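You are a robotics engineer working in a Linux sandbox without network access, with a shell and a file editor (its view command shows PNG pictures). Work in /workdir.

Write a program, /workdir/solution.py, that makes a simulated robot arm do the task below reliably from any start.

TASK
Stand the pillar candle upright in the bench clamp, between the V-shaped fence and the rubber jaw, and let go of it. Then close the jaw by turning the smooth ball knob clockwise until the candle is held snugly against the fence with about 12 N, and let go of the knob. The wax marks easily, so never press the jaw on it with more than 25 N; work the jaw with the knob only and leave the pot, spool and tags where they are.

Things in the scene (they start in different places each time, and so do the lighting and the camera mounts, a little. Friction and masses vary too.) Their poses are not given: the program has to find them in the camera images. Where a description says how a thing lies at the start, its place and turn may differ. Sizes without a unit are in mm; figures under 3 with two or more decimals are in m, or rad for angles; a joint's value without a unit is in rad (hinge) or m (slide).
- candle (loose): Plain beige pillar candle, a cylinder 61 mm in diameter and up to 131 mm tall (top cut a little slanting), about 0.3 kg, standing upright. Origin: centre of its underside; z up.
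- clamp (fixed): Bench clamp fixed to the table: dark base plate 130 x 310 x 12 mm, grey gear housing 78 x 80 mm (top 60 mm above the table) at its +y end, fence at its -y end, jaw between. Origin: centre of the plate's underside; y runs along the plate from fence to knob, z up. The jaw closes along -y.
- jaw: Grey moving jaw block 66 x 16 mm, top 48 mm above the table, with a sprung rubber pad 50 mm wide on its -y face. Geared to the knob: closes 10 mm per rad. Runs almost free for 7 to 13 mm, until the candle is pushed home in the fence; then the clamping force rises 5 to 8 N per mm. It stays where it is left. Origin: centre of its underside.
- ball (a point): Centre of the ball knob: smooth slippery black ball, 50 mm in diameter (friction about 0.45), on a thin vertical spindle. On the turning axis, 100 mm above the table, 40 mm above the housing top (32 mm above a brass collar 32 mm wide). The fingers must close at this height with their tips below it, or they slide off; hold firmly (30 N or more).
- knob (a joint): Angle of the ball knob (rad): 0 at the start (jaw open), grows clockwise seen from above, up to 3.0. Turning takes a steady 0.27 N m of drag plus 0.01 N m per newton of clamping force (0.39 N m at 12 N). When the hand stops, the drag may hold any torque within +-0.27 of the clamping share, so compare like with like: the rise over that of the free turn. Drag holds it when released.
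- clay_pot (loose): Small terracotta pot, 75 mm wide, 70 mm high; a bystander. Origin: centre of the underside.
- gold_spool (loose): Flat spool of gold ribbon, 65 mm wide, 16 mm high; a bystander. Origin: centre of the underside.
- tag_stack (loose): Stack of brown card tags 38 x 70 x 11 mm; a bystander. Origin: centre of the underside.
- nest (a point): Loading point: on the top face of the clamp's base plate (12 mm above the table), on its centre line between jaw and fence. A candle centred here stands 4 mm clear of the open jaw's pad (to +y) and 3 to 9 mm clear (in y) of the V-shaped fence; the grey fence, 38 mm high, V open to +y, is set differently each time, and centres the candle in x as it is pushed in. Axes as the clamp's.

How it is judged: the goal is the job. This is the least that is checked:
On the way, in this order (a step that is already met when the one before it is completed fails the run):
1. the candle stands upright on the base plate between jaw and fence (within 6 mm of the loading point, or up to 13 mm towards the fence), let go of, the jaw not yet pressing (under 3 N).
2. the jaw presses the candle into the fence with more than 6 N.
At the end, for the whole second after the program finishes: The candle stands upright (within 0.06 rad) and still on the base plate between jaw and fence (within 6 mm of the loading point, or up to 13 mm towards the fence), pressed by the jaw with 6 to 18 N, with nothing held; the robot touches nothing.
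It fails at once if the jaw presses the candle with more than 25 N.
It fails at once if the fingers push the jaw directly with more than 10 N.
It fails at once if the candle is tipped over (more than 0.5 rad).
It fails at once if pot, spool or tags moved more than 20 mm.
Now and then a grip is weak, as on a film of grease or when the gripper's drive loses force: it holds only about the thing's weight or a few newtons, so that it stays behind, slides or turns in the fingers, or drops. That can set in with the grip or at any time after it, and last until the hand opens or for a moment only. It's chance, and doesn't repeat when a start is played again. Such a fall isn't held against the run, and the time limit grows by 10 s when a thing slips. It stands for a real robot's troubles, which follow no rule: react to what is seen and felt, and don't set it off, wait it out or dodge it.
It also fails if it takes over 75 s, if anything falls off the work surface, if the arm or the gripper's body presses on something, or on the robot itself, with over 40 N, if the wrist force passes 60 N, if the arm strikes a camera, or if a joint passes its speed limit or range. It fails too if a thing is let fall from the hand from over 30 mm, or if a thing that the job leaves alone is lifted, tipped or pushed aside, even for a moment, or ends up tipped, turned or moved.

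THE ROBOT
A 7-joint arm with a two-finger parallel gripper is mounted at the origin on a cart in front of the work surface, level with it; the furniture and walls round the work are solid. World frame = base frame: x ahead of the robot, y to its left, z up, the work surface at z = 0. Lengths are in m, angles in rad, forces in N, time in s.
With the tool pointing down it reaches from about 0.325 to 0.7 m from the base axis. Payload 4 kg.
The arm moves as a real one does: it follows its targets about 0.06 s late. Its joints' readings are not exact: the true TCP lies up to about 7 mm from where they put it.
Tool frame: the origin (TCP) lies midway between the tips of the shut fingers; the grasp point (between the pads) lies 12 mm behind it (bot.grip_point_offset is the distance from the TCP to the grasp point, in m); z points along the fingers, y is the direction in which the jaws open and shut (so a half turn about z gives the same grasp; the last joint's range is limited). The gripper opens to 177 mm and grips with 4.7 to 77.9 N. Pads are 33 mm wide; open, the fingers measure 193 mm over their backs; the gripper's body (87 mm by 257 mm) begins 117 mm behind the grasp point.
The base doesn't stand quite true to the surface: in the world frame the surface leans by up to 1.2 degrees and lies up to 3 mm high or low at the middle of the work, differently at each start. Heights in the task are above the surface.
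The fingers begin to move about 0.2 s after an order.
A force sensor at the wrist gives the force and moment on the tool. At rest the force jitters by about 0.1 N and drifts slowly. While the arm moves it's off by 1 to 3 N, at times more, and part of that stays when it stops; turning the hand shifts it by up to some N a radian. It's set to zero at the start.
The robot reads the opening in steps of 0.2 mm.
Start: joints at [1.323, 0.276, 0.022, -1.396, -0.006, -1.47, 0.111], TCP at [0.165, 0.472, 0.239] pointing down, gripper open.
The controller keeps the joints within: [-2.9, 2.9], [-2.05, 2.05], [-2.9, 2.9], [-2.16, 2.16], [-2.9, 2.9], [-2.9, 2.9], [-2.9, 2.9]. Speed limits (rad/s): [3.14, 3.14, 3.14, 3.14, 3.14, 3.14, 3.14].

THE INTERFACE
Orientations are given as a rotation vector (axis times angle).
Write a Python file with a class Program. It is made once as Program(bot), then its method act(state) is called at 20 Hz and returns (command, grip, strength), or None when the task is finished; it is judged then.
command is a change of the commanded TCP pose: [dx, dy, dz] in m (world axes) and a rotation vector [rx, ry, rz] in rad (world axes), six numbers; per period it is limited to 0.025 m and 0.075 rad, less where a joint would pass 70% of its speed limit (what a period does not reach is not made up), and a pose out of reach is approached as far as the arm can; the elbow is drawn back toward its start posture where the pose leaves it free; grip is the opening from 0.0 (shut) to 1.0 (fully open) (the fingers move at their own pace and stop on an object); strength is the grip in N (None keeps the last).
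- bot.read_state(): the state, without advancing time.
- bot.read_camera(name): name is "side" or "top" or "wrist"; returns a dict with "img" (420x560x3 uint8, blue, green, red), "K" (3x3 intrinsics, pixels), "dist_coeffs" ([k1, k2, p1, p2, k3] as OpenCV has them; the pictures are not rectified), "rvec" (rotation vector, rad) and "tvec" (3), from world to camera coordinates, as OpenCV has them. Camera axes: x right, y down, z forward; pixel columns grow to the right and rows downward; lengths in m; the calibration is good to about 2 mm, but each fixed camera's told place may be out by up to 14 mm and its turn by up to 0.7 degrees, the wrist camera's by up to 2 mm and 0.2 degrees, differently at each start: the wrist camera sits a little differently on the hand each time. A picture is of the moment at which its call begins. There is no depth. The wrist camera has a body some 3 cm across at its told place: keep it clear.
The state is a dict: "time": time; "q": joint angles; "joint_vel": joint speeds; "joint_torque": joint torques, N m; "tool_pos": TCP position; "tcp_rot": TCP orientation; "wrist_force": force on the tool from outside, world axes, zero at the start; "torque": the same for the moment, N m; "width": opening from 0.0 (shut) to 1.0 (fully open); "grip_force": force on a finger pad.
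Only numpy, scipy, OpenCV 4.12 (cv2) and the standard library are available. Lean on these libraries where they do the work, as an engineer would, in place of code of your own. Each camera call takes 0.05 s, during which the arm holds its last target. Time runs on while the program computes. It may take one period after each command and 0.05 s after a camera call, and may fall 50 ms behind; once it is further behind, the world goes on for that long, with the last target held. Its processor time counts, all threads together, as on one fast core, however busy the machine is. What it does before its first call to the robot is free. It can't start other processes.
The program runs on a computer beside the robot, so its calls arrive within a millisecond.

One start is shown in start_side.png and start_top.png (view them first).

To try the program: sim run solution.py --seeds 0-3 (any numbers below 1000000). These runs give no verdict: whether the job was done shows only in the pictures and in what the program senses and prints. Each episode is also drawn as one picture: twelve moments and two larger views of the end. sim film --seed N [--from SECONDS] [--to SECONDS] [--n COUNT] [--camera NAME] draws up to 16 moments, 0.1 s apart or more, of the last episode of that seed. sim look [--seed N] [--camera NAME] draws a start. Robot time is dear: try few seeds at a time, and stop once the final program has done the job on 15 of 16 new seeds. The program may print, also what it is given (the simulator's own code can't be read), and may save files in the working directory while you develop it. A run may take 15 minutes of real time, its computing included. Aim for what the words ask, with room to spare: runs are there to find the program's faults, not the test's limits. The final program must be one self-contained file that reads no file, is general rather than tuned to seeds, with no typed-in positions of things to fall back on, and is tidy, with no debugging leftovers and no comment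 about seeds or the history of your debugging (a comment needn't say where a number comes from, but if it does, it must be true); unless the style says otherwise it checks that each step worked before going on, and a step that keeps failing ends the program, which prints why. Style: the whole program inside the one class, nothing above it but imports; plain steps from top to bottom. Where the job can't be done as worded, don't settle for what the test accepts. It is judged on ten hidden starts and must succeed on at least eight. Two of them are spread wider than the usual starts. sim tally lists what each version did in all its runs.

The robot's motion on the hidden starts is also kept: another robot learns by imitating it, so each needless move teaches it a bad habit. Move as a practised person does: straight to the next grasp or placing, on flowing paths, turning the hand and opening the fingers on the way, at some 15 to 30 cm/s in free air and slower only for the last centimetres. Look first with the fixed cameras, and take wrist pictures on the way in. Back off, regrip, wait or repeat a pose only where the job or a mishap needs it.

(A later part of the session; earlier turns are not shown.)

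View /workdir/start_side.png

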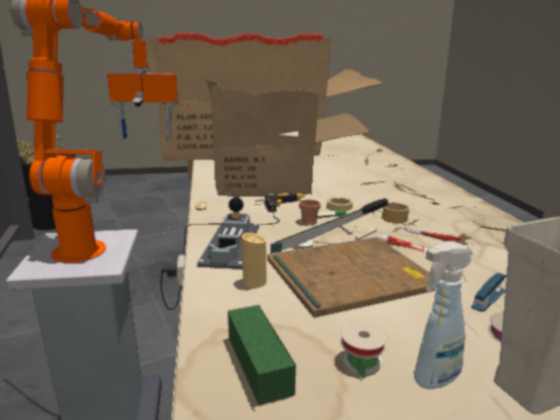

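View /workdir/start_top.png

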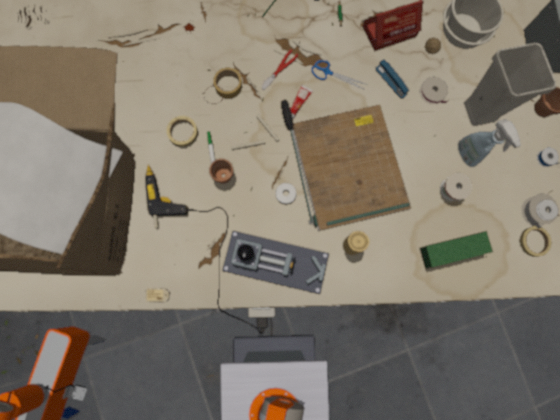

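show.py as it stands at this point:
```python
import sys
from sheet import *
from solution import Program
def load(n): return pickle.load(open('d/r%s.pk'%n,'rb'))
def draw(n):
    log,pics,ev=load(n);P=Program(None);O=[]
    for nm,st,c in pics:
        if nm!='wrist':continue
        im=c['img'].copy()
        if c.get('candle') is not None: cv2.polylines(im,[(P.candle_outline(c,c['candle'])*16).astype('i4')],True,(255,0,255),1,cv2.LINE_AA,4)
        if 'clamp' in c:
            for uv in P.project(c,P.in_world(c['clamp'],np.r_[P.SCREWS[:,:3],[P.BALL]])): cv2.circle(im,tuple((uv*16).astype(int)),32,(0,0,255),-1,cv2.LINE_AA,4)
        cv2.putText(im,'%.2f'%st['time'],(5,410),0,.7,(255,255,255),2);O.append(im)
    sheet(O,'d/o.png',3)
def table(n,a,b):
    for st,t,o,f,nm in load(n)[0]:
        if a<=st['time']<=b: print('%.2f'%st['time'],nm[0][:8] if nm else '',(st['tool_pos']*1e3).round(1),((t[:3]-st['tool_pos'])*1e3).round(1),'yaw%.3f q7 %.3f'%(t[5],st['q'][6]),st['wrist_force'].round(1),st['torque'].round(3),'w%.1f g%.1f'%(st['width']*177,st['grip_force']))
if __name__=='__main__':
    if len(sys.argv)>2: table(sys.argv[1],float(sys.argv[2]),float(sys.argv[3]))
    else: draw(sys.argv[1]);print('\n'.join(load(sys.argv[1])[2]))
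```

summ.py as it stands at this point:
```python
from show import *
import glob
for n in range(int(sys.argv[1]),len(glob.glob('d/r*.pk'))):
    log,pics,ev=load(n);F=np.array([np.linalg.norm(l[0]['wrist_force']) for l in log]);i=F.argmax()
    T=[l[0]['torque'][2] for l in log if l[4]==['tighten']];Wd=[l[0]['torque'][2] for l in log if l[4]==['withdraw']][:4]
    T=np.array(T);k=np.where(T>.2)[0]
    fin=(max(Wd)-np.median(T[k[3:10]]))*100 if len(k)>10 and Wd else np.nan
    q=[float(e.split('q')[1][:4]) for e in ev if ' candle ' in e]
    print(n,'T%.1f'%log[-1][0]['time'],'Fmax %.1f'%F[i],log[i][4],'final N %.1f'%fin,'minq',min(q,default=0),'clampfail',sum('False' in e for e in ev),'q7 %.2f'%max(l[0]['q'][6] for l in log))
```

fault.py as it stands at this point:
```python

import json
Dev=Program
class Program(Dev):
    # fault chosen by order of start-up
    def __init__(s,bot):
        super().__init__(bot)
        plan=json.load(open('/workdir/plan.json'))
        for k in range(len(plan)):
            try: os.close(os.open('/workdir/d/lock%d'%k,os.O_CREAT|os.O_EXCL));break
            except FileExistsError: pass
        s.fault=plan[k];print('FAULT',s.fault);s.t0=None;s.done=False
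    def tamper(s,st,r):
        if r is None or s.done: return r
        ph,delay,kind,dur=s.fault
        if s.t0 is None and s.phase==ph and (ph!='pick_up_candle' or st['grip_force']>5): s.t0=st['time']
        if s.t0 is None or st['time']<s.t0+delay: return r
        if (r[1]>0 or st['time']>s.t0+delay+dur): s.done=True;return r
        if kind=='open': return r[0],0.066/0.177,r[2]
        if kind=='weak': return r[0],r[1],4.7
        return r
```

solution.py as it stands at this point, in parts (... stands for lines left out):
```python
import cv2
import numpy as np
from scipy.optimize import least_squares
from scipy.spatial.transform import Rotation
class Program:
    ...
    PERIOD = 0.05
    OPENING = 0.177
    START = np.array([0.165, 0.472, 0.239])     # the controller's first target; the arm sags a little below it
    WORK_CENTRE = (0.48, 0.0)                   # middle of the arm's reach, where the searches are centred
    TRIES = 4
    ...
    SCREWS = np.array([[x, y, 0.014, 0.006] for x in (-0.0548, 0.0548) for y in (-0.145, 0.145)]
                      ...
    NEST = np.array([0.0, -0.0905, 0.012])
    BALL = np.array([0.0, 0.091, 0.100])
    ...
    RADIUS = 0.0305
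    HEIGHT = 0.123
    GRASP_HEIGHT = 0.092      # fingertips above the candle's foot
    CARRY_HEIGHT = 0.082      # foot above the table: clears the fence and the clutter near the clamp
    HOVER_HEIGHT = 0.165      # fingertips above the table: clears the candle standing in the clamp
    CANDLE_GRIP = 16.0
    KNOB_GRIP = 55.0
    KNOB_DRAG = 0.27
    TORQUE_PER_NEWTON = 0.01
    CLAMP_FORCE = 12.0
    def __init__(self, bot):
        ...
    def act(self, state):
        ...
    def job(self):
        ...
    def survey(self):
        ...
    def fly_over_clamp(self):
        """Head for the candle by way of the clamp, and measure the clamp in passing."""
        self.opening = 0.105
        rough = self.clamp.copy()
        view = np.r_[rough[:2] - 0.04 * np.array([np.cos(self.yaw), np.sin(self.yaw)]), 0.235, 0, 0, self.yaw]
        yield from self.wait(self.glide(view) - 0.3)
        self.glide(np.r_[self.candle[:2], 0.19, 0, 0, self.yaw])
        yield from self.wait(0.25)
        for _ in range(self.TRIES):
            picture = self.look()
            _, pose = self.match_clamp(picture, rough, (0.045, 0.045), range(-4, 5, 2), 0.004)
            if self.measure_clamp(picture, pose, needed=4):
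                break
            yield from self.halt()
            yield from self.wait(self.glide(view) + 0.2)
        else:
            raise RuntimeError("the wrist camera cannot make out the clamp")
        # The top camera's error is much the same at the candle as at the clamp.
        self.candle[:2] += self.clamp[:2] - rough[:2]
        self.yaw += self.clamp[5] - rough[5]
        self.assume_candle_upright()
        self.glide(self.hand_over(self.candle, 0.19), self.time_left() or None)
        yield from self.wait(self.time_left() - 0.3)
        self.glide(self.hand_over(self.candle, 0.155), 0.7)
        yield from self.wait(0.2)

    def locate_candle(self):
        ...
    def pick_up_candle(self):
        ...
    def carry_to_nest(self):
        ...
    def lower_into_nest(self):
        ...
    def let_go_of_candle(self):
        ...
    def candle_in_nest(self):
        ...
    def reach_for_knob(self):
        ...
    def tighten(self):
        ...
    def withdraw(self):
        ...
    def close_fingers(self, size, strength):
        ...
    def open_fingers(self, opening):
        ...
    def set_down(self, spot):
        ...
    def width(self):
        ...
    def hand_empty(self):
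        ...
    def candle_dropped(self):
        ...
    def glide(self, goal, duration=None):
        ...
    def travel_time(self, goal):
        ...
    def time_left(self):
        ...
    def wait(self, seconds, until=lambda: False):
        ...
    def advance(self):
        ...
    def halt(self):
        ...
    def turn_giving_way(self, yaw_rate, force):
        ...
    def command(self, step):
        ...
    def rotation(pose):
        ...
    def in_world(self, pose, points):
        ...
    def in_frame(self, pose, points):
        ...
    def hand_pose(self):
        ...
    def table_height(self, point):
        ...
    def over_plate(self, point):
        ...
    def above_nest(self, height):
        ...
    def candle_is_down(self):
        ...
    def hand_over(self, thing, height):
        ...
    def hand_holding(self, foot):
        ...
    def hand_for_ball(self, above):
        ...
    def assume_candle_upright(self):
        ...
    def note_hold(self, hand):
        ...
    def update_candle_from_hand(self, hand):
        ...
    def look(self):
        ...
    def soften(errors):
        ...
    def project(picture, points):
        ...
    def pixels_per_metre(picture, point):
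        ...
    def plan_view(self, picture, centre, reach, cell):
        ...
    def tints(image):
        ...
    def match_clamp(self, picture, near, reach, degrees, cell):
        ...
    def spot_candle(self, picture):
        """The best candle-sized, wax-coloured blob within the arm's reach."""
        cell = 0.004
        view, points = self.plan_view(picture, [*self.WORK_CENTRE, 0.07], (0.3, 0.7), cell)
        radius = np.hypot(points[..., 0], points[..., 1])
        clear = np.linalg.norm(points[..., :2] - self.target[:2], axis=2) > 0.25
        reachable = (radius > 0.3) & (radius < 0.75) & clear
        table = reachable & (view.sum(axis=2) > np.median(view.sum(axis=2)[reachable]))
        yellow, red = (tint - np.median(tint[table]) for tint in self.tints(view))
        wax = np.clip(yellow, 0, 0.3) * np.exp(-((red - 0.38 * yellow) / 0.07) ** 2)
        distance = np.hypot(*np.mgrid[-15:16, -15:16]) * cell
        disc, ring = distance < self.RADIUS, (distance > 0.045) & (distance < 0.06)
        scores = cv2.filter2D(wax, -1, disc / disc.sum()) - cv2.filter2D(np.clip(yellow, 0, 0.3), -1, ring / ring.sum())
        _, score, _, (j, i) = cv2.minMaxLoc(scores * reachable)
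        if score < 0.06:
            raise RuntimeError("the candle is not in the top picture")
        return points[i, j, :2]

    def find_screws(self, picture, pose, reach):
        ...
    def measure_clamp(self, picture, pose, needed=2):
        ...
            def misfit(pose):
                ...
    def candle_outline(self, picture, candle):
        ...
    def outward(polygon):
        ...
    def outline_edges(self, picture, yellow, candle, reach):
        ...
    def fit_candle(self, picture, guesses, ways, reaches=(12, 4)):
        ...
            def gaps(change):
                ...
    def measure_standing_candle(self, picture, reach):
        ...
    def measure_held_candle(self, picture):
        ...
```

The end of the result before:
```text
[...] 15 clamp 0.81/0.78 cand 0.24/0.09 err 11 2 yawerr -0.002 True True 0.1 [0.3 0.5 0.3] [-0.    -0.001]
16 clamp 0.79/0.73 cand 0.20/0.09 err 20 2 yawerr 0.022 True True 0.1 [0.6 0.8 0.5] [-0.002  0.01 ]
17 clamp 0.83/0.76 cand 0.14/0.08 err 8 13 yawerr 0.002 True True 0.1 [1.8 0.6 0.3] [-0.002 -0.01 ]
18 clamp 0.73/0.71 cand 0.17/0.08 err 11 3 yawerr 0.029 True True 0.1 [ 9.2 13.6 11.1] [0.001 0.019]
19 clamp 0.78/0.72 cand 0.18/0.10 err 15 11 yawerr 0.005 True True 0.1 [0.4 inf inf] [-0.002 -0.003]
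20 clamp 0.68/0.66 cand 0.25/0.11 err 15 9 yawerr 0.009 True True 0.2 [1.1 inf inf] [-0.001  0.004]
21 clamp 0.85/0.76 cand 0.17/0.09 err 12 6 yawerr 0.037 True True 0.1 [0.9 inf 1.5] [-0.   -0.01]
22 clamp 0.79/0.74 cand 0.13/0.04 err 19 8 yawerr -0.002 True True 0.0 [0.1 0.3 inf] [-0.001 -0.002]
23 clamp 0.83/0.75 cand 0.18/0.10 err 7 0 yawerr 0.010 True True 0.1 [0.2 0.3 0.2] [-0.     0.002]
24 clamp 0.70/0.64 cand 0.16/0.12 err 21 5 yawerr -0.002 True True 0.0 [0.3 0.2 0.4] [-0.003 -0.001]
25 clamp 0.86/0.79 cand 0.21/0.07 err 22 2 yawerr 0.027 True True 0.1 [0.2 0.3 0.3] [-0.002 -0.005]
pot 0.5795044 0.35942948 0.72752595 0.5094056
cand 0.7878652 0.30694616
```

```bash
cd /workdir; cat > t2.py <<'E'
from show import *
import glob
class B:
    def read_state(s):return st
    def read_camera(s,n):return c
T=[load(n)[1][0][1:] for n in range(1,len(glob.glob('d/r*.pk')))]
O=[]
for st,c in T:
    G=Program(B());G.survey();cell=.004
    view, points = G.plan_view(c, [.48,0, 0.07], (0.3, 0.7), cell)
    radius = np.hypot(points[..., 0], points[..., 1]);clear = np.linalg.norm(points[..., :2] - G.target[:2], axis=2) > 0.25
    reachable = (radius > 0.3) & (radius < 0.75) & clear
    table = reachable & (view.sum(axis=2) > np.median(view.sum(axis=2)[reachable]))
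    Y,R_=G.tints(view);yellow, red = (t - np.median(t[table]) for t in (Y,R_))
    d = np.hypot(*np.mgrid[-15:16, -15:16]) * cell;disc, ring = d < .0305, (d > 0.045) & (d < 0.06)
    f=lambda x,k:cv2.filter2D(x.astype('f4'),-1,k/k.sum())
    out=''
    for k,w,pen in((.38,.07,1),(.42,.1,1),(.42,.1,1.5),(.42,.12,2)):
        wax = np.clip(yellow, 0, 0.3) * np.exp(-((red - k * yellow) / w) ** 2)
        s=(f(wax,disc)-pen*f(np.clip(yellow-(.05 if pen>1 else 0),0,.3),ring))*reachable
        _,v,_,(j,i)=cv2.minMaxLoc(s);cv2.circle(s,(j,i),15,0,-1);_,v2,_,(j2,i2)=cv2.minMaxLoc(s)
        if pen==1 and w==.07: out+='y%.2f r%.2f | '%(f(yellow,disc)[i,j],f(red,disc)[i,j])
        out+='%.2f/%.2f (%.2f %.2f y%.2f r%.2f) '%(v,v2,*points[i2,j2,:2],f(yellow,disc)[i2,j2],f(red,disc)[i2,j2])
    print(out)
E
python3 t2.py
```

```text
y0.28 r0.09 | 0.22/0.10 (0.38 0.25 y0.10 r0.03) 0.22/0.12 (0.58 -0.17 y0.26 r0.13) 0.23/0.11 (0.59 -0.17 y0.26 r0.13) 0.23/0.10 (0.38 0.25 y0.10 r0.03) 
y0.28 r0.09 | 0.25/0.10 (0.40 0.30 y0.10 r0.03) 0.25/0.12 (0.58 -0.18 y0.26 r0.13) 0.25/0.11 (0.58 -0.18 y0.26 r0.13) 0.26/0.10 (0.40 0.30 y0.10 r0.03) 
y0.28 r0.09 | 0.22/0.14 (0.58 -0.15 y0.25 r0.09) 0.22/0.15 (0.58 -0.15 y0.25 r0.09) 0.24/0.14 (0.58 -0.15 y0.25 r0.09) 0.24/0.10 (0.58 -0.15 y0.25 r0.09) 
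y0.27 r0.08 | 0.23/0.13 (0.60 -0.16 y0.25 r0.10) 0.23/0.14 (0.60 -0.16 y0.25 r0.10) 0.24/0.13 (0.60 -0.16 y0.25 r0.10) 0.25/0.10 (0.59 -0.16 y0.24 r0.09) 
y0.29 r0.07 | 0.18/0.09 (0.42 0.32 y0.10 r0.03) 0.20/0.09 (0.42 0.32 y0.10 r0.03) 0.21/0.09 (0.42 0.32 y0.10 r0.03) 0.23/0.09 (0.42 0.32 y0.10 r0.03) 
y0.30 r0.09 | 0.13/0.09 (0.40 0.28 y0.10 r0.03) 0.15/0.09 (0.40 0.28 y0.10 r0.03) 0.16/0.10 (0.40 0.28 y0.10 r0.03) 0.16/0.10 (0.40 0.28 y0.10 r0.03) 
y0.27 r0.07 | 0.17/0.09 (0.40 0.34 y0.11 r0.03) 0.18/0.09 (0.40 0.34 y0.11 r0.03) 0.20/0.10 (0.40 0.34 y0.11 r0.03) 0.22/0.11 (0.40 0.34 y0.11 r0.03) 
y0.29 r0.09 | 0.20/0.03 (0.66 0.34 y0.36 r0.07) 0.21/0.04 (0.58 -0.17 y0.17 r0.13) 0.22/0.05 (0.74 -0.02 y0.06 r0.06) 0.22/0.06 (0.74 -0.02 y0.06 r0.06) 
y0.31 r0.10 | 0.15/0.09 (0.40 0.33 y0.10 r0.03) 0.16/0.09 (0.40 0.33 y0.10 r0.03) 0.19/0.10 (0.40 0.33 y0.10 r0.03) 0.18/0.10 (0.40 0.33 y0.10 r0.03) 
y0.25 r0.08 | 0.21/0.11 (0.58 -0.16 y0.21 r0.09) 0.21/0.13 (0.58 -0.16 y0.22 r0.10) 0.23/0.12 (0.58 -0.16 y0.22 r0.10) 0.23/0.09 (0.58 -0.16 y0.21 r0.09) 
y0.27 r0.07 | 0.21/0.06 (0.38 0.35 y0.07 r0.02) 0.22/0.08 (0.58 -0.16 y0.17 r0.11) 0.22/0.08 (0.58 -0.16 y0.18 r0.11) 0.23/0.07 (0.58 -0.16 y0.18 r0.11) 
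y0.29 r0.10 | 0.23/0.10 (0.45 0.39 y0.10 r0.04) 0.23/0.10 (0.45 0.39 y0.10 r0.04) 0.25/0.10 (0.45 0.39 y0.11 r0.04) 0.25/0.10 (0.45 0.39 y0.10 r0.04) 
y0.28 r0.09 | 0.25/0.10 (0.56 -0.17 y0.25 r0.11) 0.24/0.14 (0.56 -0.17 y0.25 r0.12) 0.25/0.13 (0.56 -0.17 y0.25 r0.12) 0.26/0.10 (0.36 0.30 y0.10 r0.03) 
y0.25 r0.08 | 0.23/0.09 (0.41 0.29 y0.10 r0.03) 0.23/0.12 (0.60 -0.16 y0.23 r0.11) 0.23/0.11 (0.60 -0.16 y0.23 r0.11) 0.23/0.09 (0.41 0.29 y0.10 r0.03) 
y0.27 r0.08 | 0.24/0.09 (0.38 0.32 y0.10 r0.03) 0.24/0.13 (0.58 -0.15 y0.25 r0.12) 0.24/0.12 (0.58 -0.15 y0.25 r0.12) 0.25/0.09 (0.38 0.32 y0.10 r0.03) 
y0.28 r0.08 | 0.20/0.09 (0.40 0.34 y0.09 r0.03) 0.21/0.09 (0.40 0.34 y0.09 r0.03) 0.22/0.09 (0.39 0.34 y0.09 r0.03) 0.23/0.09 (0.39 0.34 y0.09 r0.03) 
y0.26 r0.06 | 0.14/0.08 (0.39 0.34 y0.09 r0.02) 0.15/0.08 (0.39 0.34 y0.09 r0.02) 0.17/0.09 (0.39 0.34 y0.09 r0.02) 0.17/0.09 (0.39 0.34 y0.09 r0.02) 
y0.25 r0.05 | 0.17/0.08 (0.60 -0.16 y0.16 r0.07) 0.19/0.10 (0.60 -0.16 y0.16 r0.08) 0.19/0.10 (0.60 -0.16 y0.16 r0.08) 0.21/0.10 (0.72 0.11 y0.19 r0.17) 
y0.20 r0.07 | 0.18/0.10 (0.37 0.30 y0.10 r0.03) 0.18/0.12 (0.58 -0.18 y0.25 r0.13) 0.19/0.12 (0.58 -0.18 y0.25 r0.13) 0.20/0.10 (0.37 0.30 y0.10 r0.03) 
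y0.28 r0.09 | 0.25/0.11 (0.37 0.29 y0.11 r0.03) 0.25/0.12 (0.58 -0.18 y0.26 r0.13) 0.25/0.11 (0.58 -0.18 y0.26 r0.13) 0.26/0.11 (0.37 0.29 y0.11 r0.03) 
y0.29 r0.09 | 0.17/0.09 (0.40 0.33 y0.09 r0.03) 0.18/0.09 (0.40 0.33 y0.09 r0.03) 0.21/0.09 (0.40 0.33 y0.09 r0.03) 0.20/0.09 (0.40 0.33 y0.09 r0.03) 
y0.31 r0.06 | 0.13/0.04 (0.71 0.00 y0.06 r0.02) 0.16/0.07 (0.57 -0.15 y0.26 r0.16) 0.16/0.06 (0.34 -0.52 y0.12 r0.02) 0.19/0.06 (0.72 0.00 y0.07 r0.02) 
y0.27 r0.06 | 0.18/0.10 (0.59 -0.17 y0.18 r0.08) 0.19/0.11 (0.59 -0.17 y0.18 r0.08) 0.20/0.12 (0.59 -0.18 y0.18 r0.07) 0.22/0.10 (0.59 -0.18 y0.18 r0.07) 
y0.24 r0.07 | 0.16/0.12 (0.58 -0.17 y0.20 r0.08) 0.16/0.12 (0.58 -0.17 y0.20 r0.08) 0.19/0.12 (0.58 -0.17 y0.20 r0.08) 0.18/0.10 (0.70 0.09 y0.18 r0.17) 
y0.25 r0.07 | 0.21/0.07 (0.38 0.34 y0.09 r0.02) 0.21/0.09 (0.56 -0.16 y0.16 r0.09) 0.21/0.10 (0.56 -0.16 y0.16 r0.09) 0.22/0.08 (0.56 -0.16 y0.16 r0.09)
```

```bash
cd /workdir; python3 - <<'E'
s=open('solution.py').read()
def R(a,b,n=1):
    global s
    assert s.count(a)>=1,a
    s=s.replace(a,b)
R('''        wax = np.clip(yellow, 0, 0.3) * np.exp(-((red - 0.38 * yellow) / 0.07) ** 2)
''','''        warm = np.clip(yellow - 0.08, 0, 0.2) * (red > -0.08)
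        wax = warm * np.exp(-((red - 0.27 * yellow) / 0.09) ** 2)
''')
R('cv2.filter2D(np.clip(yellow, 0, 0.3), -1, ring / ring.sum())','1.5 * cv2.filter2D(warm, -1, ring / ring.sum())')
R('score < 0.06','score < 0.04')
R('''        self.yaw += self.clamp[5] - rough[5]
''','''        self.yaw += self.clamp[5] - rough[5]
        # The plate looks alike from both ends; the housing's screws tell which way round it lies.
        self.clamp = max(self.clamp, self.clamp + [0, 0, 0, 0, 0, np.pi],
                         key=lambda pose: np.isfinite(self.find_screws(picture, pose, 4)).sum())
''')
open('solution.py','w').write(s)
E
cat >> t.py <<'E'
for n in range(1,len(glob.glob('d/r*.pk'))):
    c=load(n)[1][1][2];k=c['clamp'];G.clamp=k+[0,0,0,0,0,np.pi];G.clamp_doubt=np.diag([0.02, 0.02, 0.008, 0.015, 0.015, 0.05]) ** 2;G.clamp[3:5]=0
    ok=G.measure_clamp(c,G.clamp,4)
    print(ok,[int(np.isfinite(G.find_screws(c,p,4)).sum()//2) for p in (G.clamp+[0,0,0,0,0,np.pi],G.clamp)],end=' ')
E
python3 t.py | cut -c1-500 | awk '{if(NF<25)print $1,$5;else print}' | tr '\n' ' '; cat solution.py
```

```text
1 0.18/0.04 2 0.18/0.04 3 0.18/0.06 4 0.19/0.05 5 0.17/0.04 6 0.13/0.04 7 0.17/0.04 8 0.16/0.04 9 0.13/0.04 10 0.17/0.05 11 0.18/0.04 12 0.17/0.04 13 0.19/0.04 14 0.17/0.04 15 0.19/0.04 16 0.17/0.04 17 0.14/0.04 18 0.17/0.03 19 0.12/0.04 20 0.19/0.05 21 0.15/0.04 22 0.16/0.03 23 0.17/0.05 24 0.15/0.05 25 0.17/0.04 pot 0.5094056 cand  True [7, 4] True [7, 4] True [7, 4] True [6, 4] True [6, 4] True [7, 4] True [6, 4] True [7, 4] True [6, 4] True [7, 4] True [7, 4] True [7, 4] True [6, 4] True [7, 4] True [7, 4] True [6, 4] True [5, 4] True [7, 4] True [7, 4] True [7, 4] True [5, 4] True [7, 4] True [7, 4] True [6, 4] True [6, 4]  import cv2
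import numpy as np
from scipy.optimize import least_squares
from scipy.spatial.transform import Rotation


class Program:
    """Stands the candle in the bench clamp and tightens the knob by feel.

    Poses of things are [x, y, z, lean about x, lean about y, yaw] in the world frame. The hand's
    pose is written the same way, with the tool pointing down. The steps are generators that yield
    one command per control period.
    """

    PERIOD = 0.05
    OPENING = 0.177
    START = np.array([0.165, 0.472, 0.239])     # the controller's first target; the arm sags a little below it
    WORK_CENTRE = (0.48, 0.0)                   # middle of the arm's reach, where the searches are centred
    TRIES = 4

    # Clamp, in its own frame. Screw heads are [x, y, z, radius].
    SCREWS = np.array([[x, y, 0.014, 0.006] for x in (-0.0548, 0.0548) for y in (-0.145, 0.145)]
                      + [[x, y, 0.061, 0.0032] for x in (-0.0263, 0.0263) for y in (0.0637, 0.1183)])
    NEST = np.array([0.0, -0.0905, 0.012])
    BALL = np.array([0.0, 0.091, 0.100])

    # Candle: [foot x, y, z, lean about x, lean about y, mean height, slant of the top along x, along y].
    RADIUS = 0.0305
    HEIGHT = 0.123
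    GRASP_HEIGHT = 0.092      # fingertips above the candle's foot
    CARRY_HEIGHT = 0.082      # foot above the table: clears the fence and the clutter near the clamp
    HOVER_HEIGHT = 0.165      # fingertips above the table: clears the candle standing in the clamp
    CANDLE_GRIP = 16.0

    KNOB_GRIP = 55.0
    KNOB_DRAG = 0.27
    TORQUE_PER_NEWTON = 0.01
    CLAMP_FORCE = 12.0

    def __init__(self, bot):
        cv2.setNumThreads(1)
        self.bot = bot
        self.steps = self.job()
        self.moves = []
        self.forces = []
        self.opening, self.strength = self.OPENING, self.CANDLE_GRIP

    def act(self, state):
        self.state = state
        self.forces = self.forces[-4:] + [state["wrist_force"]]
        try:
            return next(self.steps, None)
        except RuntimeError as trouble:
            print(f"Stopped at {state['time']:.1f} s: {trouble}")
            return None

    # ---------------------------------------------------------------- the job

    def job(self):
        self.survey()
        yield from self.fly_over_clamp()
        yield from self.locate_candle()
        for _ in range(self.TRIES):
            if (yield from self.pick_up_candle()) and (yield from self.carry_to_nest()):
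                yield from self.lower_into_nest()
            yield from self.let_go_of_candle()
            yield from self.locate_candle()
            if self.candle_in_nest():
                break
            print("The candle is not standing in the clamp; taking it again.")
        else:
            raise RuntimeError("could not stand the candle in the clamp")
        yield from self.reach_for_knob()
        yield from self.tighten()
        yield from self.withdraw()

    def survey(self):
        """Find clamp and candle roughly in the top camera's picture."""
        self.target = np.r_[self.START, 0, 0, self.hand_pose()[5]]
        self.goal = self.target.copy()
        self.velocity = np.zeros(6)
        top = self.bot.read_camera("top")
        _, pose = self.match_clamp(top, np.r_[self.WORK_CENTRE, np.zeros(4)], (0.25, 0.45), range(-180, 180, 10), 0.006)
        score, self.clamp = self.match_clamp(top, pose, (0.02, 0.02), range(-8, 9, 2), 0.003)
        if score < 0.5:
            raise RuntimeError("the clamp is not in the top picture")
        self.clamp_doubt = np.diag([0.02, 0.02, 0.008, 0.015, 0.015, 0.05]) ** 2
        self.candle = np.r_[self.spot_candle(top), 0, 0, 0, self.HEIGHT, 0, 0]
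        self.yaw = (self.clamp[5] + np.pi / 2) % np.pi - np.pi / 2

    def fly_over_clamp(self):
        """Head for the candle by way of the clamp, and measure the clamp in passing."""
        self.opening = 0.105
        rough = self.clamp.copy()
        view = np.r_[rough[:2] - 0.04 * np.array([np.cos(self.yaw), np.sin(self.yaw)]), 0.235, 0, 0, self.yaw]
        yield from self.wait(self.glide(view) - 0.3)
        self.glide(np.r_[self.candle[:2], 0.19, 0, 0, self.yaw])
        yield from self.wait(0.25)
        for _ in range(self.TRIES):
            picture = self.look()
            _, pose = self.match_clamp(picture, rough, (0.045, 0.045), range(-4, 5, 2), 0.004)
            if self.measure_clamp(picture, pose, needed=4):
                break
            yield from self.halt()
            yield from self.wait(self.glide(view) + 0.2)
        else:
            raise RuntimeError("the wrist camera cannot make out the clamp")
        # The top camera's error is much the same at the candle as at the clamp.
        self.candle[:2] += self.clamp[:2] - rough[:2]
        self.yaw += self.clamp[5] - rough[5]
        # The plate looks alike from both ends; the housing's screws tell which way round it lies.
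        self.clamp = max(self.clamp, self.clamp + [0, 0, 0, 0, 0, np.pi],
                         key=lambda pose: np.isfinite(self.find_screws(picture, pose, 4)).sum())
        self.assume_candle_upright()
        self.glide(self.hand_over(self.candle, 0.19), self.time_left() or None)
        yield from self.wait(self.time_left() - 0.3)
        self.glide(self.hand_over(self.candle, 0.155), 0.7)
        yield from self.wait(0.2)

    def locate_candle(self):
        """Measure the candle below the hand; if it is not where it should be, look from higher up."""
        for _ in range(self.TRIES):
            picture = self.look()
            if self.over_plate(self.candle):
                self.measure_clamp(picture, self.clamp)
            self.assume_candle_upright()
            if self.measure_standing_candle(picture, 0.035) or self.measure_standing_candle(picture, 0.12):
                return
            yield from self.halt()
            yield from self.wait(self.glide(self.hand_over(self.candle, 0.28)) + 0.1)
        raise RuntimeError("cannot find the candle standing; it may have tipped over")

    def pick_up_candle(self):
        """Close on the candle's upper part and start the lift, checking that it comes along.
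        False if it dropped out of the fingers."""
        above = self.hand_over(self.candle, 0.155)
        yield from self.wait(self.glide(above, 0.1 + self.travel_time(above)) - 0.25)
        for _ in range(self.TRIES):
            yield from self.wait(self.glide(self.hand_over(self.candle, self.GRASP_HEIGHT), 0.75) - 0.2)
            firm = yield from self.close_fingers(2 * self.RADIUS, self.CANDLE_GRIP)
            picture = self.look()
            self.measure_standing_candle(picture, 0.01)
            self.note_hold(picture["hand"])
            spot = self.candle[:3].copy()
            if firm:
                self.glide(self.goal + [0, 0, self.CARRY_HEIGHT, 0, 0, 0], 0.9)
                yield from self.wait(0.25)
                if self.measure_held_candle(self.look()) < 0.005:
                    return True
                yield from self.halt()
            if (yield from self.candle_dropped()):
                return False
            print("The grip on the candle is weak; setting it down for a new grip.")
            self.measure_held_candle(self.look())
            yield from self.set_down(spot)
            self.update_candle_from_hand(self.hand_pose())
            yield from self.open_fingers(0.085)
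            self.assume_candle_upright()
            if not self.measure_standing_candle(self.look(), 0.015):
                return False
        raise RuntimeError("the candle keeps slipping in the fingers")

    def carry_to_nest(self):
        """Bring the candle over the loading point. False if it fell on the way."""
        for _ in range(self.TRIES):
            yield from self.wait(self.time_left() - 0.35, self.hand_empty)
            if not self.hand_empty():
                duration = self.glide(self.hand_holding(self.above_nest(self.CARRY_HEIGHT)))
                yield from self.wait(duration - 0.15, self.hand_empty)
            if not self.hand_empty():
                return True
            if (yield from self.candle_dropped()):
                return False
            height = self.hand_holding(self.above_nest(self.CARRY_HEIGHT))[2]
            self.glide(np.r_[self.goal[:2], height, self.goal[3:]])
        raise RuntimeError("the grip on the candle keeps failing")

    def lower_into_nest(self):
        """Line the candle up from pictures that show both it and the clamp, and lower it until it stands."""
        for _ in range(self.TRIES):
            for height, overlap in ((0.058, 0.1), (0.046, 0.25)):
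                picture = self.look()
                self.measure_clamp(picture, self.clamp)
                shift = self.measure_held_candle(picture)
                if (yield from self.candle_dropped()):
                    return
                if self.candle_is_down():
                    yield from self.halt()
                    return
                if np.isinf(shift):
                    break
                duration = self.glide(self.hand_holding(self.above_nest(height)), 0.45 + 20 * shift)
                yield from self.wait(duration - overlap)
            else:
                yield from self.set_down(self.above_nest(self.NEST[2]))
                self.update_candle_from_hand(self.hand_pose())
                if self.candle_is_down():
                    return
                self.measure_held_candle(self.look())
                if self.candle_is_down() or (yield from self.candle_dropped()):
                    return
            print("The candle is not going into the clamp cleanly; lining it up again.")
            yield from self.wait(self.glide(self.hand_holding(self.above_nest(0.07))))
        raise RuntimeError("the candle does not go in between jaw and fence")

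    def let_go_of_candle(self):
        """Open the fingers and start rising clear of the candle."""
        self.update_candle_from_hand(self.hand_pose())
        yield from self.open_fingers(0.095)
        clear = max(self.goal[2], self.table_height(self.goal) + self.HOVER_HEIGHT)
        self.glide(np.r_[self.goal[:2], clear, self.goal[3:]], 0.6)
        yield from self.wait(0.45)

    def candle_in_nest(self):
        x, y, z = self.in_frame(self.clamp, self.candle[:3]) - self.NEST
        lean = np.linalg.norm(self.candle[3:5] - self.clamp[3:5])
        return abs(x) < 0.005 and -0.011 < y < 0.005 and abs(z) < 0.006 and lean < 0.05

    def reach_for_knob(self):
        """Cross to the ball, winding the hand back on the way, and come down round it."""
        self.opening = 0.085
        ball = self.in_world(self.clamp, self.BALL)
        self.yaw = np.arctan2(ball[1], ball[0]) + 0.4
        yield from self.wait(self.glide(self.hand_for_ball(0.075)) - 0.3)
        self.glide(self.hand_for_ball(0.05), 0.5)
        yield from self.wait(0.15)
        for _ in range(self.TRIES):
            if self.measure_clamp(self.look(), self.clamp):
                break
            yield from self.wait(0.3)
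        else:
            raise RuntimeError("the wrist camera cannot make out the clamp under the knob")
        yield from self.wait(self.glide(self.hand_for_ball(0.0), 0.7) - 0.2)

    def tighten(self):
        """Turn the knob until its torque has risen over the free turn's by the clamping share."""
        free, turned, reached = [], 0.0, 0.0
        force0, torque0 = np.mean(self.forces, axis=0), self.state["torque"][2]
        for _ in range(self.TRIES + 2):
            slipping = 0 if (yield from self.close_fingers(0.05, self.KNOB_GRIP)) else 3
            speed, swing, last = 0.0, 0.0, 0.0
            while slipping < 3 and self.state["q"][6] < 2.7:
                torque = self.state["torque"][2] - torque0
                driving = torque > 0.7 * self.KNOB_DRAG
                slipping = 0 if driving or swing < 0.15 else slipping + 1
                if driving and swing > 0.12 and turned < 0.4:
                    free.append(torque)
                drag = np.median(free) if len(free) > 2 else self.KNOB_DRAG
                clamping = ((torque + last) / 2 - drag) / self.TORQUE_PER_NEWTON
                last = torque
                if turned > 0.4:
                    reached = max(reached, clamping)
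                # The arm runs on a little after the last command, which adds about a newton.
                if reached > self.CLAMP_FORCE - 1.0:
                    print(f"Clamped with about {reached + 1.0:.0f} N after {turned:.2f} rad.")
                    return
                if turned > 2.0:
                    raise RuntimeError("the knob turns on without the clamping force rising")
                cruise = 0.7 if turned < 0.6 else 0.5
                speed = min(speed + 0.12, cruise, max(0.12, 0.05 * (self.CLAMP_FORCE - reached)))
                swing += speed * self.PERIOD
                turned += speed * self.PERIOD * driving
                yield self.turn_giving_way(-speed, self.state["wrist_force"] - force0)

            print("The fingers do not drive the ball; taking a new grip.")
            yield from self.open_fingers(0.07)
            self.yaw = self.goal[5] + max(0.0, self.state["q"][6] - 1.0)     # leave the wrist room to finish
            yield from self.wait(self.glide(self.hand_for_ball(0.0)) - 0.25)
        raise RuntimeError("the fingers keep slipping on the ball")

    def withdraw(self):
        yield from self.open_fingers(0.085)
        yield from self.wait(self.glide(self.goal + [0, 0, 0.07, 0, 0, 0], 0.65) + 0.05)

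    # ---------------------------------------------------------------- the hand

    def close_fingers(self, size, strength):
        """Close gently on a thing of that size, then squeeze. True if the grip is firm."""
        self.opening, self.strength = 0.0, min(strength, 20.0)
        yield from self.wait(1.2, lambda: self.width() < size + 0.002)
        self.strength = strength
        firm = lambda: self.state["grip_force"] > 0.8 * strength
        yield from self.wait(0.35, firm)
        return firm() and abs(self.width() - size) < 0.006

    def open_fingers(self, opening):
        """Start opening, and go on as soon as the fingers are clear of what they held."""
        clear = max(self.width() + 0.008, opening - 0.027)
        self.opening = max(opening, clear + 0.004)
        yield from self.wait(1.5, lambda: self.width() > clear)
< truncated lines 291-388 >
...ght.as_euler("zxy")[[1, 2, 0]]]

    def table_height(self, point):
        normal = self.rotation(self.clamp).apply([0, 0, 1])
        return self.clamp[2] - normal[:2] @ (point[:2] - self.clamp[:2]) / normal[2]

    def over_plate(self, point):
        x, y, _ = self.in_frame(self.clamp, point[:3])
        return abs(x) < 0.065 and abs(y) < 0.155

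    def above_nest(self, height):
        return self.in_world(self.clamp, [*self.NEST[:2], height])

    def candle_is_down(self):
        """Whether the candle's foot is at the plate's level, and not caught on the fence or the pad."""
        return self.candle[2] - self.table_height(self.candle) < self.NEST[2] + 0.01

    def hand_over(self, thing, height):
        """The hand pose with the fingertips on the thing's axis, that far above its origin."""
        pose = np.r_[thing[:5], self.yaw]
        return np.r_[self.in_world(pose, [0, 0, height]), pose[3:]]

    def hand_holding(self, foot):
        """The hand pose that holds the candle upright with its foot at that point."""
        pose = np.r_[0, 0, 0, self.clamp[3:5] - self.held_lean, self.yaw]
        return np.r_[foot - self.in_world(pose, self.held_foot), pose[3:]]

    def hand_for_ball(self, above):
        """The hand pose that far above the grip on the ball, in which the tips are well below its centre."""
        ball = np.r_[self.in_world(self.clamp, self.BALL), self.clamp[3:5]]
        return self.hand_over(ball, above - self.bot.grip_point_offset - 0.004)

    def assume_candle_upright(self):
        self.candle[2] = self.table_height(self.candle) + self.NEST[2] * self.over_plate(self.candle)
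        self.candle[3:5] = self.clamp[3:5]

    def note_hold(self, hand):
        self.held_foot = self.in_frame(hand, self.candle[:3])
        self.held_lean = self.candle[3:5] - hand[3:5]

    def update_candle_from_hand(self, hand):
        self.candle[:5] = np.r_[self.in_world(hand, self.held_foot), hand[3:5] + self.held_lean]

    # ---------------------------------------------------------------- seeing

    def look(self):
        """A wrist picture, with the hand's pose at that moment."""
        hand = self.hand_pose()
        return {**self.bot.read_camera("wrist"), "hand": hand}

    @staticmethod
    def soften(errors):
        """Errors in units of their spread, the large ones shrunk so that outliers weigh little."""
        return np.sign(errors) * 2 * np.sqrt(np.log1p((errors / 2) ** 2))

    @staticmethod
    def project(picture, points):
        """Pixels of world points; the lens model is the radial one that the cameras report."""
        seen = np.reshape(points, (-1, 3)) @ cv2.Rodrigues(np.asarray(picture["rvec"]))[0].T + picture["tvec"]
        flat = seen[:, :2] / seen[:, 2:]
        r2 = np.minimum(np.sum(flat ** 2, axis=1, keepdims=True), 2.0)
        k1, k2, _, _, k3 = picture["dist_coeffs"]
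        K = np.asarray(picture["K"])
        return flat * (1 + r2 * (k1 + r2 * (k2 + r2 * k3))) * np.diag(K)[:2] + K[:2, 2]

    @staticmethod
    def pixels_per_metre(picture, point):
        return picture["K"][0][0] / (cv2.Rodrigues(np.asarray(picture["rvec"]))[0] @ point + picture["tvec"])[2]

    def plan_view(self, picture, centre, reach, cell):
        """The picture laid flat on the level plane through centre; also each cell's world point."""
        nx, ny = (np.asarray(reach) / cell).astype(int)
        x, y = np.mgrid[-nx:nx + 1, -ny:ny + 1] * cell
        points = np.dstack([x, y, 0 * x]) + centre
        pixels = self.project(picture, points).reshape(*x.shape, 2).astype(np.float32)
        return cv2.remap(picture["img"], pixels, None, cv2.INTER_LINEAR, borderMode=cv2.BORDER_REPLICATE), points

    @staticmethod
    def tints(image):
        """Yellowness and redness as log colour ratios, which shading and shadows hardly change."""
        blue, green, red = cv2.split(cv2.log(cv2.GaussianBlur(image.astype(np.float32), (0, 0), 0.8) + 4))
        return (red + green) / 2 - blue, red - green

    def match_clamp(self, picture, near, reach, degrees, cell):
        """Best score and pose of a grey sketch of the clamp, shifted within reach of a pose and turned."""
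        n = int(0.185 / cell)
        view, points = self.plan_view(picture, near[:3] + [0, 0, self.NEST[2]], np.add(reach, n * cell), cell)
        grey = cv2.cvtColor(view, cv2.COLOR_BGR2GRAY).astype(np.float32)
        x, y = np.mgrid[-n:n + 1, -n:n + 1] * cell
        best = (-1.0, None)
        for yaw in near[5] + np.radians(degrees):
            u, v = abs(np.cos(yaw) * x + np.sin(yaw) * y), np.cos(yaw) * y - np.sin(yaw) * x
            sketch = np.ones(x.shape, np.float32)
            sketch[(u < 0.065) & (abs(v) < 0.155)] = 0.5
            sketch[(u < 0.039) & (abs(v - self.BALL[1]) < 0.04)] = 0.6
            sketch[(u < 0.028) & (abs(v) < 0.05)] = 0.7
            sketch[np.hypot(u, v - self.BALL[1]) < 0.026] = 0.2
            mask = ((u < 0.08) & (abs(v) < 0.17)).astype(np.float32)
            scores = np.nan_to_num(cv2.matchTemplate(grey, sketch, cv2.TM_CCOEFF_NORMED, mask=mask), posinf=0)
            _, score, _, (j, i) = cv2.minMaxLoc(scores)
            if score > best[0]:
                best = (score, np.r_[points[i + n, j + n, :2], near[2], 0, 0, yaw])
        return best

    def spot_candle(self, picture):
        """The best candle-sized, wax-coloured blob within the arm's reach."""
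        cell = 0.004
        view, points = self.plan_view(picture, [*self.WORK_CENTRE, 0.07], (0.3, 0.7), cell)
        radius = np.hypot(points[..., 0], points[..., 1])
        clear = np.linalg.norm(points[..., :2] - self.target[:2], axis=2) > 0.25
        reachable = (radius > 0.3) & (radius < 0.75) & clear
        table = reachable & (view.sum(axis=2) > np.median(view.sum(axis=2)[reachable]))
        yellow, red = (tint - np.median(tint[table]) for tint in self.tints(view))
        warm = np.clip(yellow - 0.08, 0, 0.2) * (red > -0.08)
        wax = warm * np.exp(-((red - 0.27 * yellow) / 0.09) ** 2)
        distance = np.hypot(*np.mgrid[-15:16, -15:16]) * cell
        disc, ring = distance < self.RADIUS, (distance > 0.045) & (distance < 0.06)
        scores = cv2.filter2D(wax, -1, disc / disc.sum()) - 1.5 * cv2.filter2D(warm, -1, ring / ring.sum())
        _, score, _, (j, i) = cv2.minMaxLoc(scores * reachable)
        if score < 0.04:
            raise RuntimeError("the candle is not in the top picture")
        return points[i, j, :2]

    def find_screws(self, picture, pose, reach):
        """Pixels of the bright screw heads within reach pixels of where pose puts them; NaN where unseen."""
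        grey = cv2.log(cv2.cvtColor(picture["img"], cv2.COLOR_BGR2GRAY).astype(np.float32) + 8)
        heads = self.in_world(pose, self.SCREWS[:, :3])
        found = np.full((len(heads), 2), np.nan)
        for k, pixel in enumerate(np.round(self.project(picture, heads))):
            size = self.SCREWS[k, 3] * self.pixels_per_metre(picture, heads[k])
            n = int(size + 2.5)
            if min(*pixel, *(grey.shape[::-1] - pixel)) < n:
                continue
            distance = np.hypot(*np.mgrid[-n:n + 1, -n:n + 1]).astype(np.float32)
            patch = cv2.getRectSubPix(grey, (2 * (n + reach) + 1,) * 2, tuple(pixel))
            scores = cv2.matchTemplate(patch, np.clip(float(size) + 0.5 - distance, 0, 1), cv2.TM_CCOEFF_NORMED,
                                       mask=(distance <= n).astype(np.float32))
            _, score, _, (j, i) = cv2.minMaxLoc(np.nan_to_num(scores, posinf=0))
            if score > 0.65 and 0 < i < 2 * reach and 0 < j < 2 * reach:
                a, b, c = np.array([scores[i, j - 1:j + 2], scores[i - 1:i + 2, j]]).T
                found[k] = pixel + [j - reach, i - reach] + (a - c) / (2 * (a - 2 * b + c))
        return found

    def measure_clamp(self, picture, pose, needed=2):
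        """Refine the clamp's pose from its screw heads, weighed against what earlier pictures showed."""
        # The joint readings' error changes as the arm moves, so old pictures count for less.
        doubt = self.clamp_doubt + np.diag([0.002, 0.002, 0.0015, 0.002, 0.002, 0.004]) ** 2
        weight = np.linalg.cholesky(np.linalg.inv(doubt)).T
        for reach in (9, 3):
            found = self.find_screws(picture, pose, reach)
            seen = ~np.isnan(found[:, 0])
            if seen.sum() < needed:
                return False

            def misfit(pose):
                pixels = self.project(picture, self.in_world(pose, self.SCREWS[seen, :3]))
                return np.r_[self.soften((pixels - found[seen]).ravel() / 0.25), weight @ (pose - self.clamp)]

            fit = least_squares(misfit, pose, x_scale=0.002, max_nfev=20, ftol=1e-3)
            pose = fit.x
        if np.sum(np.hypot(*fit.fun[:-6].reshape(-1, 2).T) < 3) < needed:
            return False
        self.clamp, self.clamp_doubt = pose, np.linalg.inv(fit.jac.T @ fit.jac)
        return True

    def candle_outline(self, picture, candle):
        """The candle's outline in the picture, as a convex polygon."""
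        angle = np.linspace(0, 2 * np.pi, 40, endpoint=False)
        rim = self.RADIUS * np.c_[np.cos(angle), np.sin(angle)]
        body = np.r_[np.c_[rim, 0 * angle], np.c_[rim, candle[5] + rim @ candle[6:]]]
        pixels = self.project(picture, self.in_world(np.r_[candle[:5], 0], body))
        return pixels[cv2.convexHull(pixels.astype(np.float32), returnPoints=False).ravel()]

    @staticmethod
    def outward(polygon):
        along = np.roll(polygon, -1, axis=0) - polygon
        return along[:, ::-1] * [1, -1] / np.linalg.norm(along, axis=1, keepdims=True)

    def outline_edges(self, picture, yellow, candle, reach):
        """Where the wax colour ends, searched across the expected outline: pixels and the steps' heights."""
        polygon = self.candle_outline(picture, candle)
        closed = np.r_[polygon, polygon[:1]]
        length = np.r_[0, np.cumsum(np.linalg.norm(np.diff(closed, axis=0), axis=1))]
        at = np.linspace(0, length[-1], 80, endpoint=False)
        points = np.c_[np.interp(at, length, closed[:, 0]), np.interp(at, length, closed[:, 1])]
        normals = self.outward(polygon)[np.searchsorted(length, at, "right") - 1]
        offsets = np.arange(-reach - 1.5, reach + 1.6, 0.5)
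        lines = (points[:, None] + normals[:, None] * offsets[:, None]).astype(np.float32)
        profile = cv2.remap(yellow, lines, None, cv2.INTER_LINEAR)
        wax = np.median(profile[:, 0])
        fall = np.minimum(profile[:, :-6], wax) - np.maximum(profile[:, 6:], wax - 0.5)
        return lines[np.arange(len(at)), fall.argmax(axis=1) + 3], fall.max(axis=1)

    def fit_candle(self, picture, guesses, ways, reaches=(12, 4)):
        """Fit the candle's outline, starting from the best of the guesses. Each row of ways is one likely
        difference from self.candle. Returns the share of the outline that fits, and the candle."""
        yellow, _ = self.tints(picture["img"])
        candle = max(guesses, key=lambda guess: self.outline_edges(picture, yellow, guess, 4)[1].mean())
        change = np.linalg.lstsq(ways.T, candle - self.candle, rcond=None)[0]
        for reach in reaches:
            pixels, steps = self.outline_edges(picture, yellow, self.candle + change @ ways, reach)
            pixels = pixels[steps > 0.1]
            # The melted rim is uneven, so it counts for less than the sides and the foot.
            top = self.in_world(np.r_[(self.candle + change @ ways)[:5], 0], [0, 0, self.HEIGHT])
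            on_rim = (np.linalg.norm(pixels - self.project(picture, top), axis=1)
                      < 1.2 * self.RADIUS * self.pixels_per_metre(picture, top))
            blur = np.where(on_rim, 3.0, 1.0)

            def gaps(change):
                polygon = self.candle_outline(picture, self.candle + change @ ways)
                normals = self.outward(polygon)
                return np.max(pixels @ normals.T - np.sum(polygon * normals, axis=1), axis=1) / blur

            change = least_squares(lambda c: np.r_[self.soften(gaps(c)), c], change, max_nfev=8, ftol=1e-2).x
        return np.sum(abs(gaps(change)) < 1.2) / len(steps), self.candle + change @ ways

    def measure_standing_candle(self, picture, reach):
        """Find the candle within reach of where it is thought to stand. False if it is not seen."""
        cell = 0.002
        self.candle[5] = self.HEIGHT
        middle = self.candle[:3] + [0, 0, 0.09]
        view, points = self.plan_view(picture, middle, (reach + 0.06,) * 2, cell)
        yellow, red = self.tints(view)
        wax = np.clip(yellow, 0.2, 0.8) * (red < 0.55 * yellow + 0.05)
        expected = np.zeros(picture["img"].shape[:2], np.float32)
        cv2.fillConvexPoly(expected, np.round(self.candle_outline(picture, self.candle)).astype(np.int32), 1.0)
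        shape, _ = self.plan_view({**picture, "img": expected}, middle, (0.06, 0.06), cell)
        _, _, _, (j, i) = cv2.minMaxLoc(cv2.matchTemplate(wax, shape, cv2.TM_CCOEFF_NORMED))
        guess = self.candle.copy()
        guess[:2] = points[i + len(shape) // 2, j + len(shape) // 2, :2]
        share, candle = self.fit_candle(picture, [guess], np.diag([reach, reach, 0.003, 0.002, 0.002, 0.002, 0.1, 0.1]))
        if share < 0.85:
            # After a fall it may lean on something or stand on top of it.
            leans = np.arange(-0.36, 0.37, 0.12)
            guesses = [guess + [-0.09 * b, 0.09 * a, z, a, b, 0, 0, 0] for a in leans for b in leans for z in (0, 0.02)]
            ways = np.diag([reach, reach, 0.015, 0.2, 0.2, 0.001, 0.05, 0.05])
            loose_share, loose = self.fit_candle(picture, guesses, ways, (20, 12, 8, 4))
            if loose_share > share + 0.1:
                share, candle = loose_share, loose
        if share < 0.7 or np.linalg.norm(candle[3:5]) > 0.5:
            return False
        self.candle = candle
        return True

    def measure_held_candle(self, picture):
        """See how the candle sits in the fingers. Returns how far its foot has shifted, inf if it is not seen."""
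        self.update_candle_from_hand(picture["hand"])
        along, across, up = self.rotation(picture["hand"]).as_matrix().T
        ways = np.zeros((4, 8))
        ways[:3, :3] = along, across, up
        ways[3, :5] = np.r_[self.held_foot[2] * along, across[:2]]     # a swing between the pads
        guesses = [self.candle - slide * ways[2] for slide in np.arange(0, 0.04, 0.005)]
        share, candle = self.fit_candle(picture, guesses, np.diag([0.002, 0.0005, 0.006, 0.005]) @ ways)
        if share < 0.85:
            ways = np.diag([0.008, 0.001, 0.03, 0.12]) @ ways
            share, candle = self.fit_candle(picture, guesses + [candle], ways, (30, 20, 12, 4))
        if share < 0.7:
            return np.inf
        shift = np.linalg.norm(candle[:3] - self.candle[:3])
        self.candle = candle
        self.note_hold(picture["hand"])
        return shift
```

```bash
cd /workdir; python3 - <<'E'
s=open('solution.py').read()
def R(a,b,n=1):
    global s
    assert s.count(a)>=1,a
    s=s.replace(a,b)
def between(a,b,new):
    global s
    i=s.index(a);j=s.index(b,i);s=s[:i]+new+s[j:]
between('            if (yield from self.candle_dropped()):\n                return False\n            print("The grip on','            yield from self.open_fingers(0.085)\n            self.assume','''                if (yield from self.candle_dropped()):
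                    return False
                self.measure_held_candle(self.look())
                if self.candle[2] > spot[2] + 0.002:
                    yield from self.set_down(spot)
                    self.update_candle_from_hand(self.hand_pose())
            print("The grip on the candle is weak; taking a new one.")
''')
between('        """Pixels of world points;','    @staticmethod\n    def pixels_per','''        """Pixels of world points."""
        lens = [np.asarray(picture[key], float) for key in ("rvec", "tvec", "K", "dist_coeffs")]
        return cv2.projectPoints(np.reshape(points, (-1, 1, 3)), *lens)[0].reshape(-1, 2)

''')
R('0.7 * self.KNOB_DRAG','0.85 * self.KNOB_DRAG')
R('''        for _ in range(self.TRIES + 2):
            slipping = 0 if (yield from self.close_fingers(0.05, self.KNOB_GRIP)) else 3
            speed, swing, last = 0.0, 0.0, 0.0
            while slipping < 3 and self.state["q"][6] < 2.7:
''','''        for _ in range(self.TRIES + 2):
            firm = yield from self.close_fingers(self.BALL_SIZE, self.KNOB_GRIP)
            speed, swing, last, slipping = 0.0, 0.0, 0.0, 0
            while firm and slipping < 3 and self.state["q"][6] < 2.7:
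''')
R('''                if driving and swing > 0.12''','''                # The jaw touches nothing in the first 0.4 rad, so that stretch gives the free turn's torque.
                if driving and swing > 0.12''')
R('    KNOB_GRIP = 55.0\n','    BALL_SIZE = 0.05\n    KNOB_GRIP = 55.0\n')
R("    # Clamp, in its own frame. Screw heads are [x, y, z, radius].","    # The clamp's shape in its own frame, measured from wrist pictures. Screw heads are [x, y, z, radius].")
open('solution.py','w').write(s)
s=open('fault.py').read()
R("        if s.t0 is None and s.phase==ph","        if ph=='near':\n            if s.t0 is None and s.phase=='carry_to_nest' and np.linalg.norm((s.above_nest(0)-st['tool_pos'])[:2])<delay: s.t0=st['time']\n            delay=0\n        if s.t0 is None and s.phase==ph")
open('fault.py','w').write(s)
E
. ./f.sh; f 30-35 '[["near",0.17,"open",0.15],["near",0.135,"open",0.15],["near",0.1,"open",0.15],["near",0.06,"open",0.15],["pick_up_candle",0,"open",9],["tighten",0.0,"weak",9]]'; python3 summ.py 26
```

```text
seed 30: ran (21.74 s, 0.19 s of it while the program computed)
  peaks (forces smoothed over 0.04 s; joint_speed as a share of its limit): {'wrist_N': 8.45, 'joint_speed': 0.26}
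  printed:
    FAULT ['near', 0.06, 'open', 0.15]
    The candle fell from the fingers.
    nest err mm [9.3 3.8 0.8] False
    The candle is not standing in the clamp; taking it again.
    nest err mm [-0.1  0.5  1.4] True
    Clamped with about 12 N after 1.40 rad.
    saved 29
seed 31: ran (12.29 s, 0.74 s of it while the program computed)
  peaks (forces smoothed over 0.04 s; joint_speed as a share of its limit): {'wrist_N': 9.27, 'joint_speed': 0.24}
  printed:
    FAULT ['near', 0.135, 'open', 0.15]
    The candle fell from the fingers.
    Stopped at 11.0 s: cannot find the candle standing; it may have tipped over
    saved 26
seed 32: ran (17.86 s, 0.21 s of it while the program computed)
  peaks (forces smoothed over 0.04 s; joint_speed as a share of its limit): {'wrist_N': 8.74, 'joint_speed': 0.25}
  printed:
    FAULT ['near', 0.17, 'open', 0.15]
    nest err mm [ 0.7  0.8 -0.7] True
    Clamped with about 12 N after 0.92 rad.
    saved 28
seed 33: ran (14.54 s, 0.74 s of it while the program computed)
  peaks (forces smoothed over 0.04 s; joint_speed as a share of its limit): {'wrist_N': 18.12, 'joint_speed': 0.26}
  printed:
    FAULT ['near', 0.1, 'open', 0.15]
    The candle fell from the fingers.
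    Stopped at 13.2 s: cannot find the candle standing; it may have tipped over
    saved 27
seed 34: ran (20.12 s, 0.22 s of it while the program computed)
  peaks (forces smoothed over 0.04 s; joint_speed as a share of its limit): {'wrist_N': 5.3, 'joint_speed': 0.21}
  printed:
    FAULT ['pick_up_candle', 0, 'open', 9]
    The candle fell from the fingers.
    nest err mm [ -88.  -323.3  -11.4] False
    The candle is not standing in the clamp; taking it again.
    nest err mm [ 1.3 -1.1  0.8] True
    Clamped with about 13 N after 1.10 rad.
    saved 30
seed 35: ran (19.69 s, 0.19 s of it while the program computed)
  peaks (forces smoothed over 0.04 s; joint_speed as a share of its limit): {'wrist_N': 6.69, 'joint_speed': 0.25}
  printed:
    FAULT ['tighten', 0.0, 'weak', 9]
    nest err mm [ 0.8 -0.2  0.2] True
    The fingers do not drive the ball; taking a new grip.
    Clamped with about 12 N after 1.58 rad.
    saved 31
6 run
26 T11.0 Fmax 9.8 ['let_go_of_candle'] final N nan minq 0.04 clampfail 0 q7 0.21
27 T13.2 Fmax 17.5 ['let_go_of_candle'] final N nan minq 0.24 clampfail 0 q7 0.67
28 T16.6 Fmax 9.5 ['lower_into_nest'] final N 11.3 minq 0.95 clampfail 0 q7 0.63
29 T20.4 Fmax 16.8 ['carry_to_nest'] final N 12.4 minq 0.96 clampfail 0 q7 1.10
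30 T18.8 Fmax 6.9 ['pick_up_candle'] final N 13.0 minq 0.94 clampfail 0 q7 0.79
31 T18.4 Fmax 10.0 ['tighten'] final N 11.6 minq 0.97 clampfail 0 q7 1.26
```

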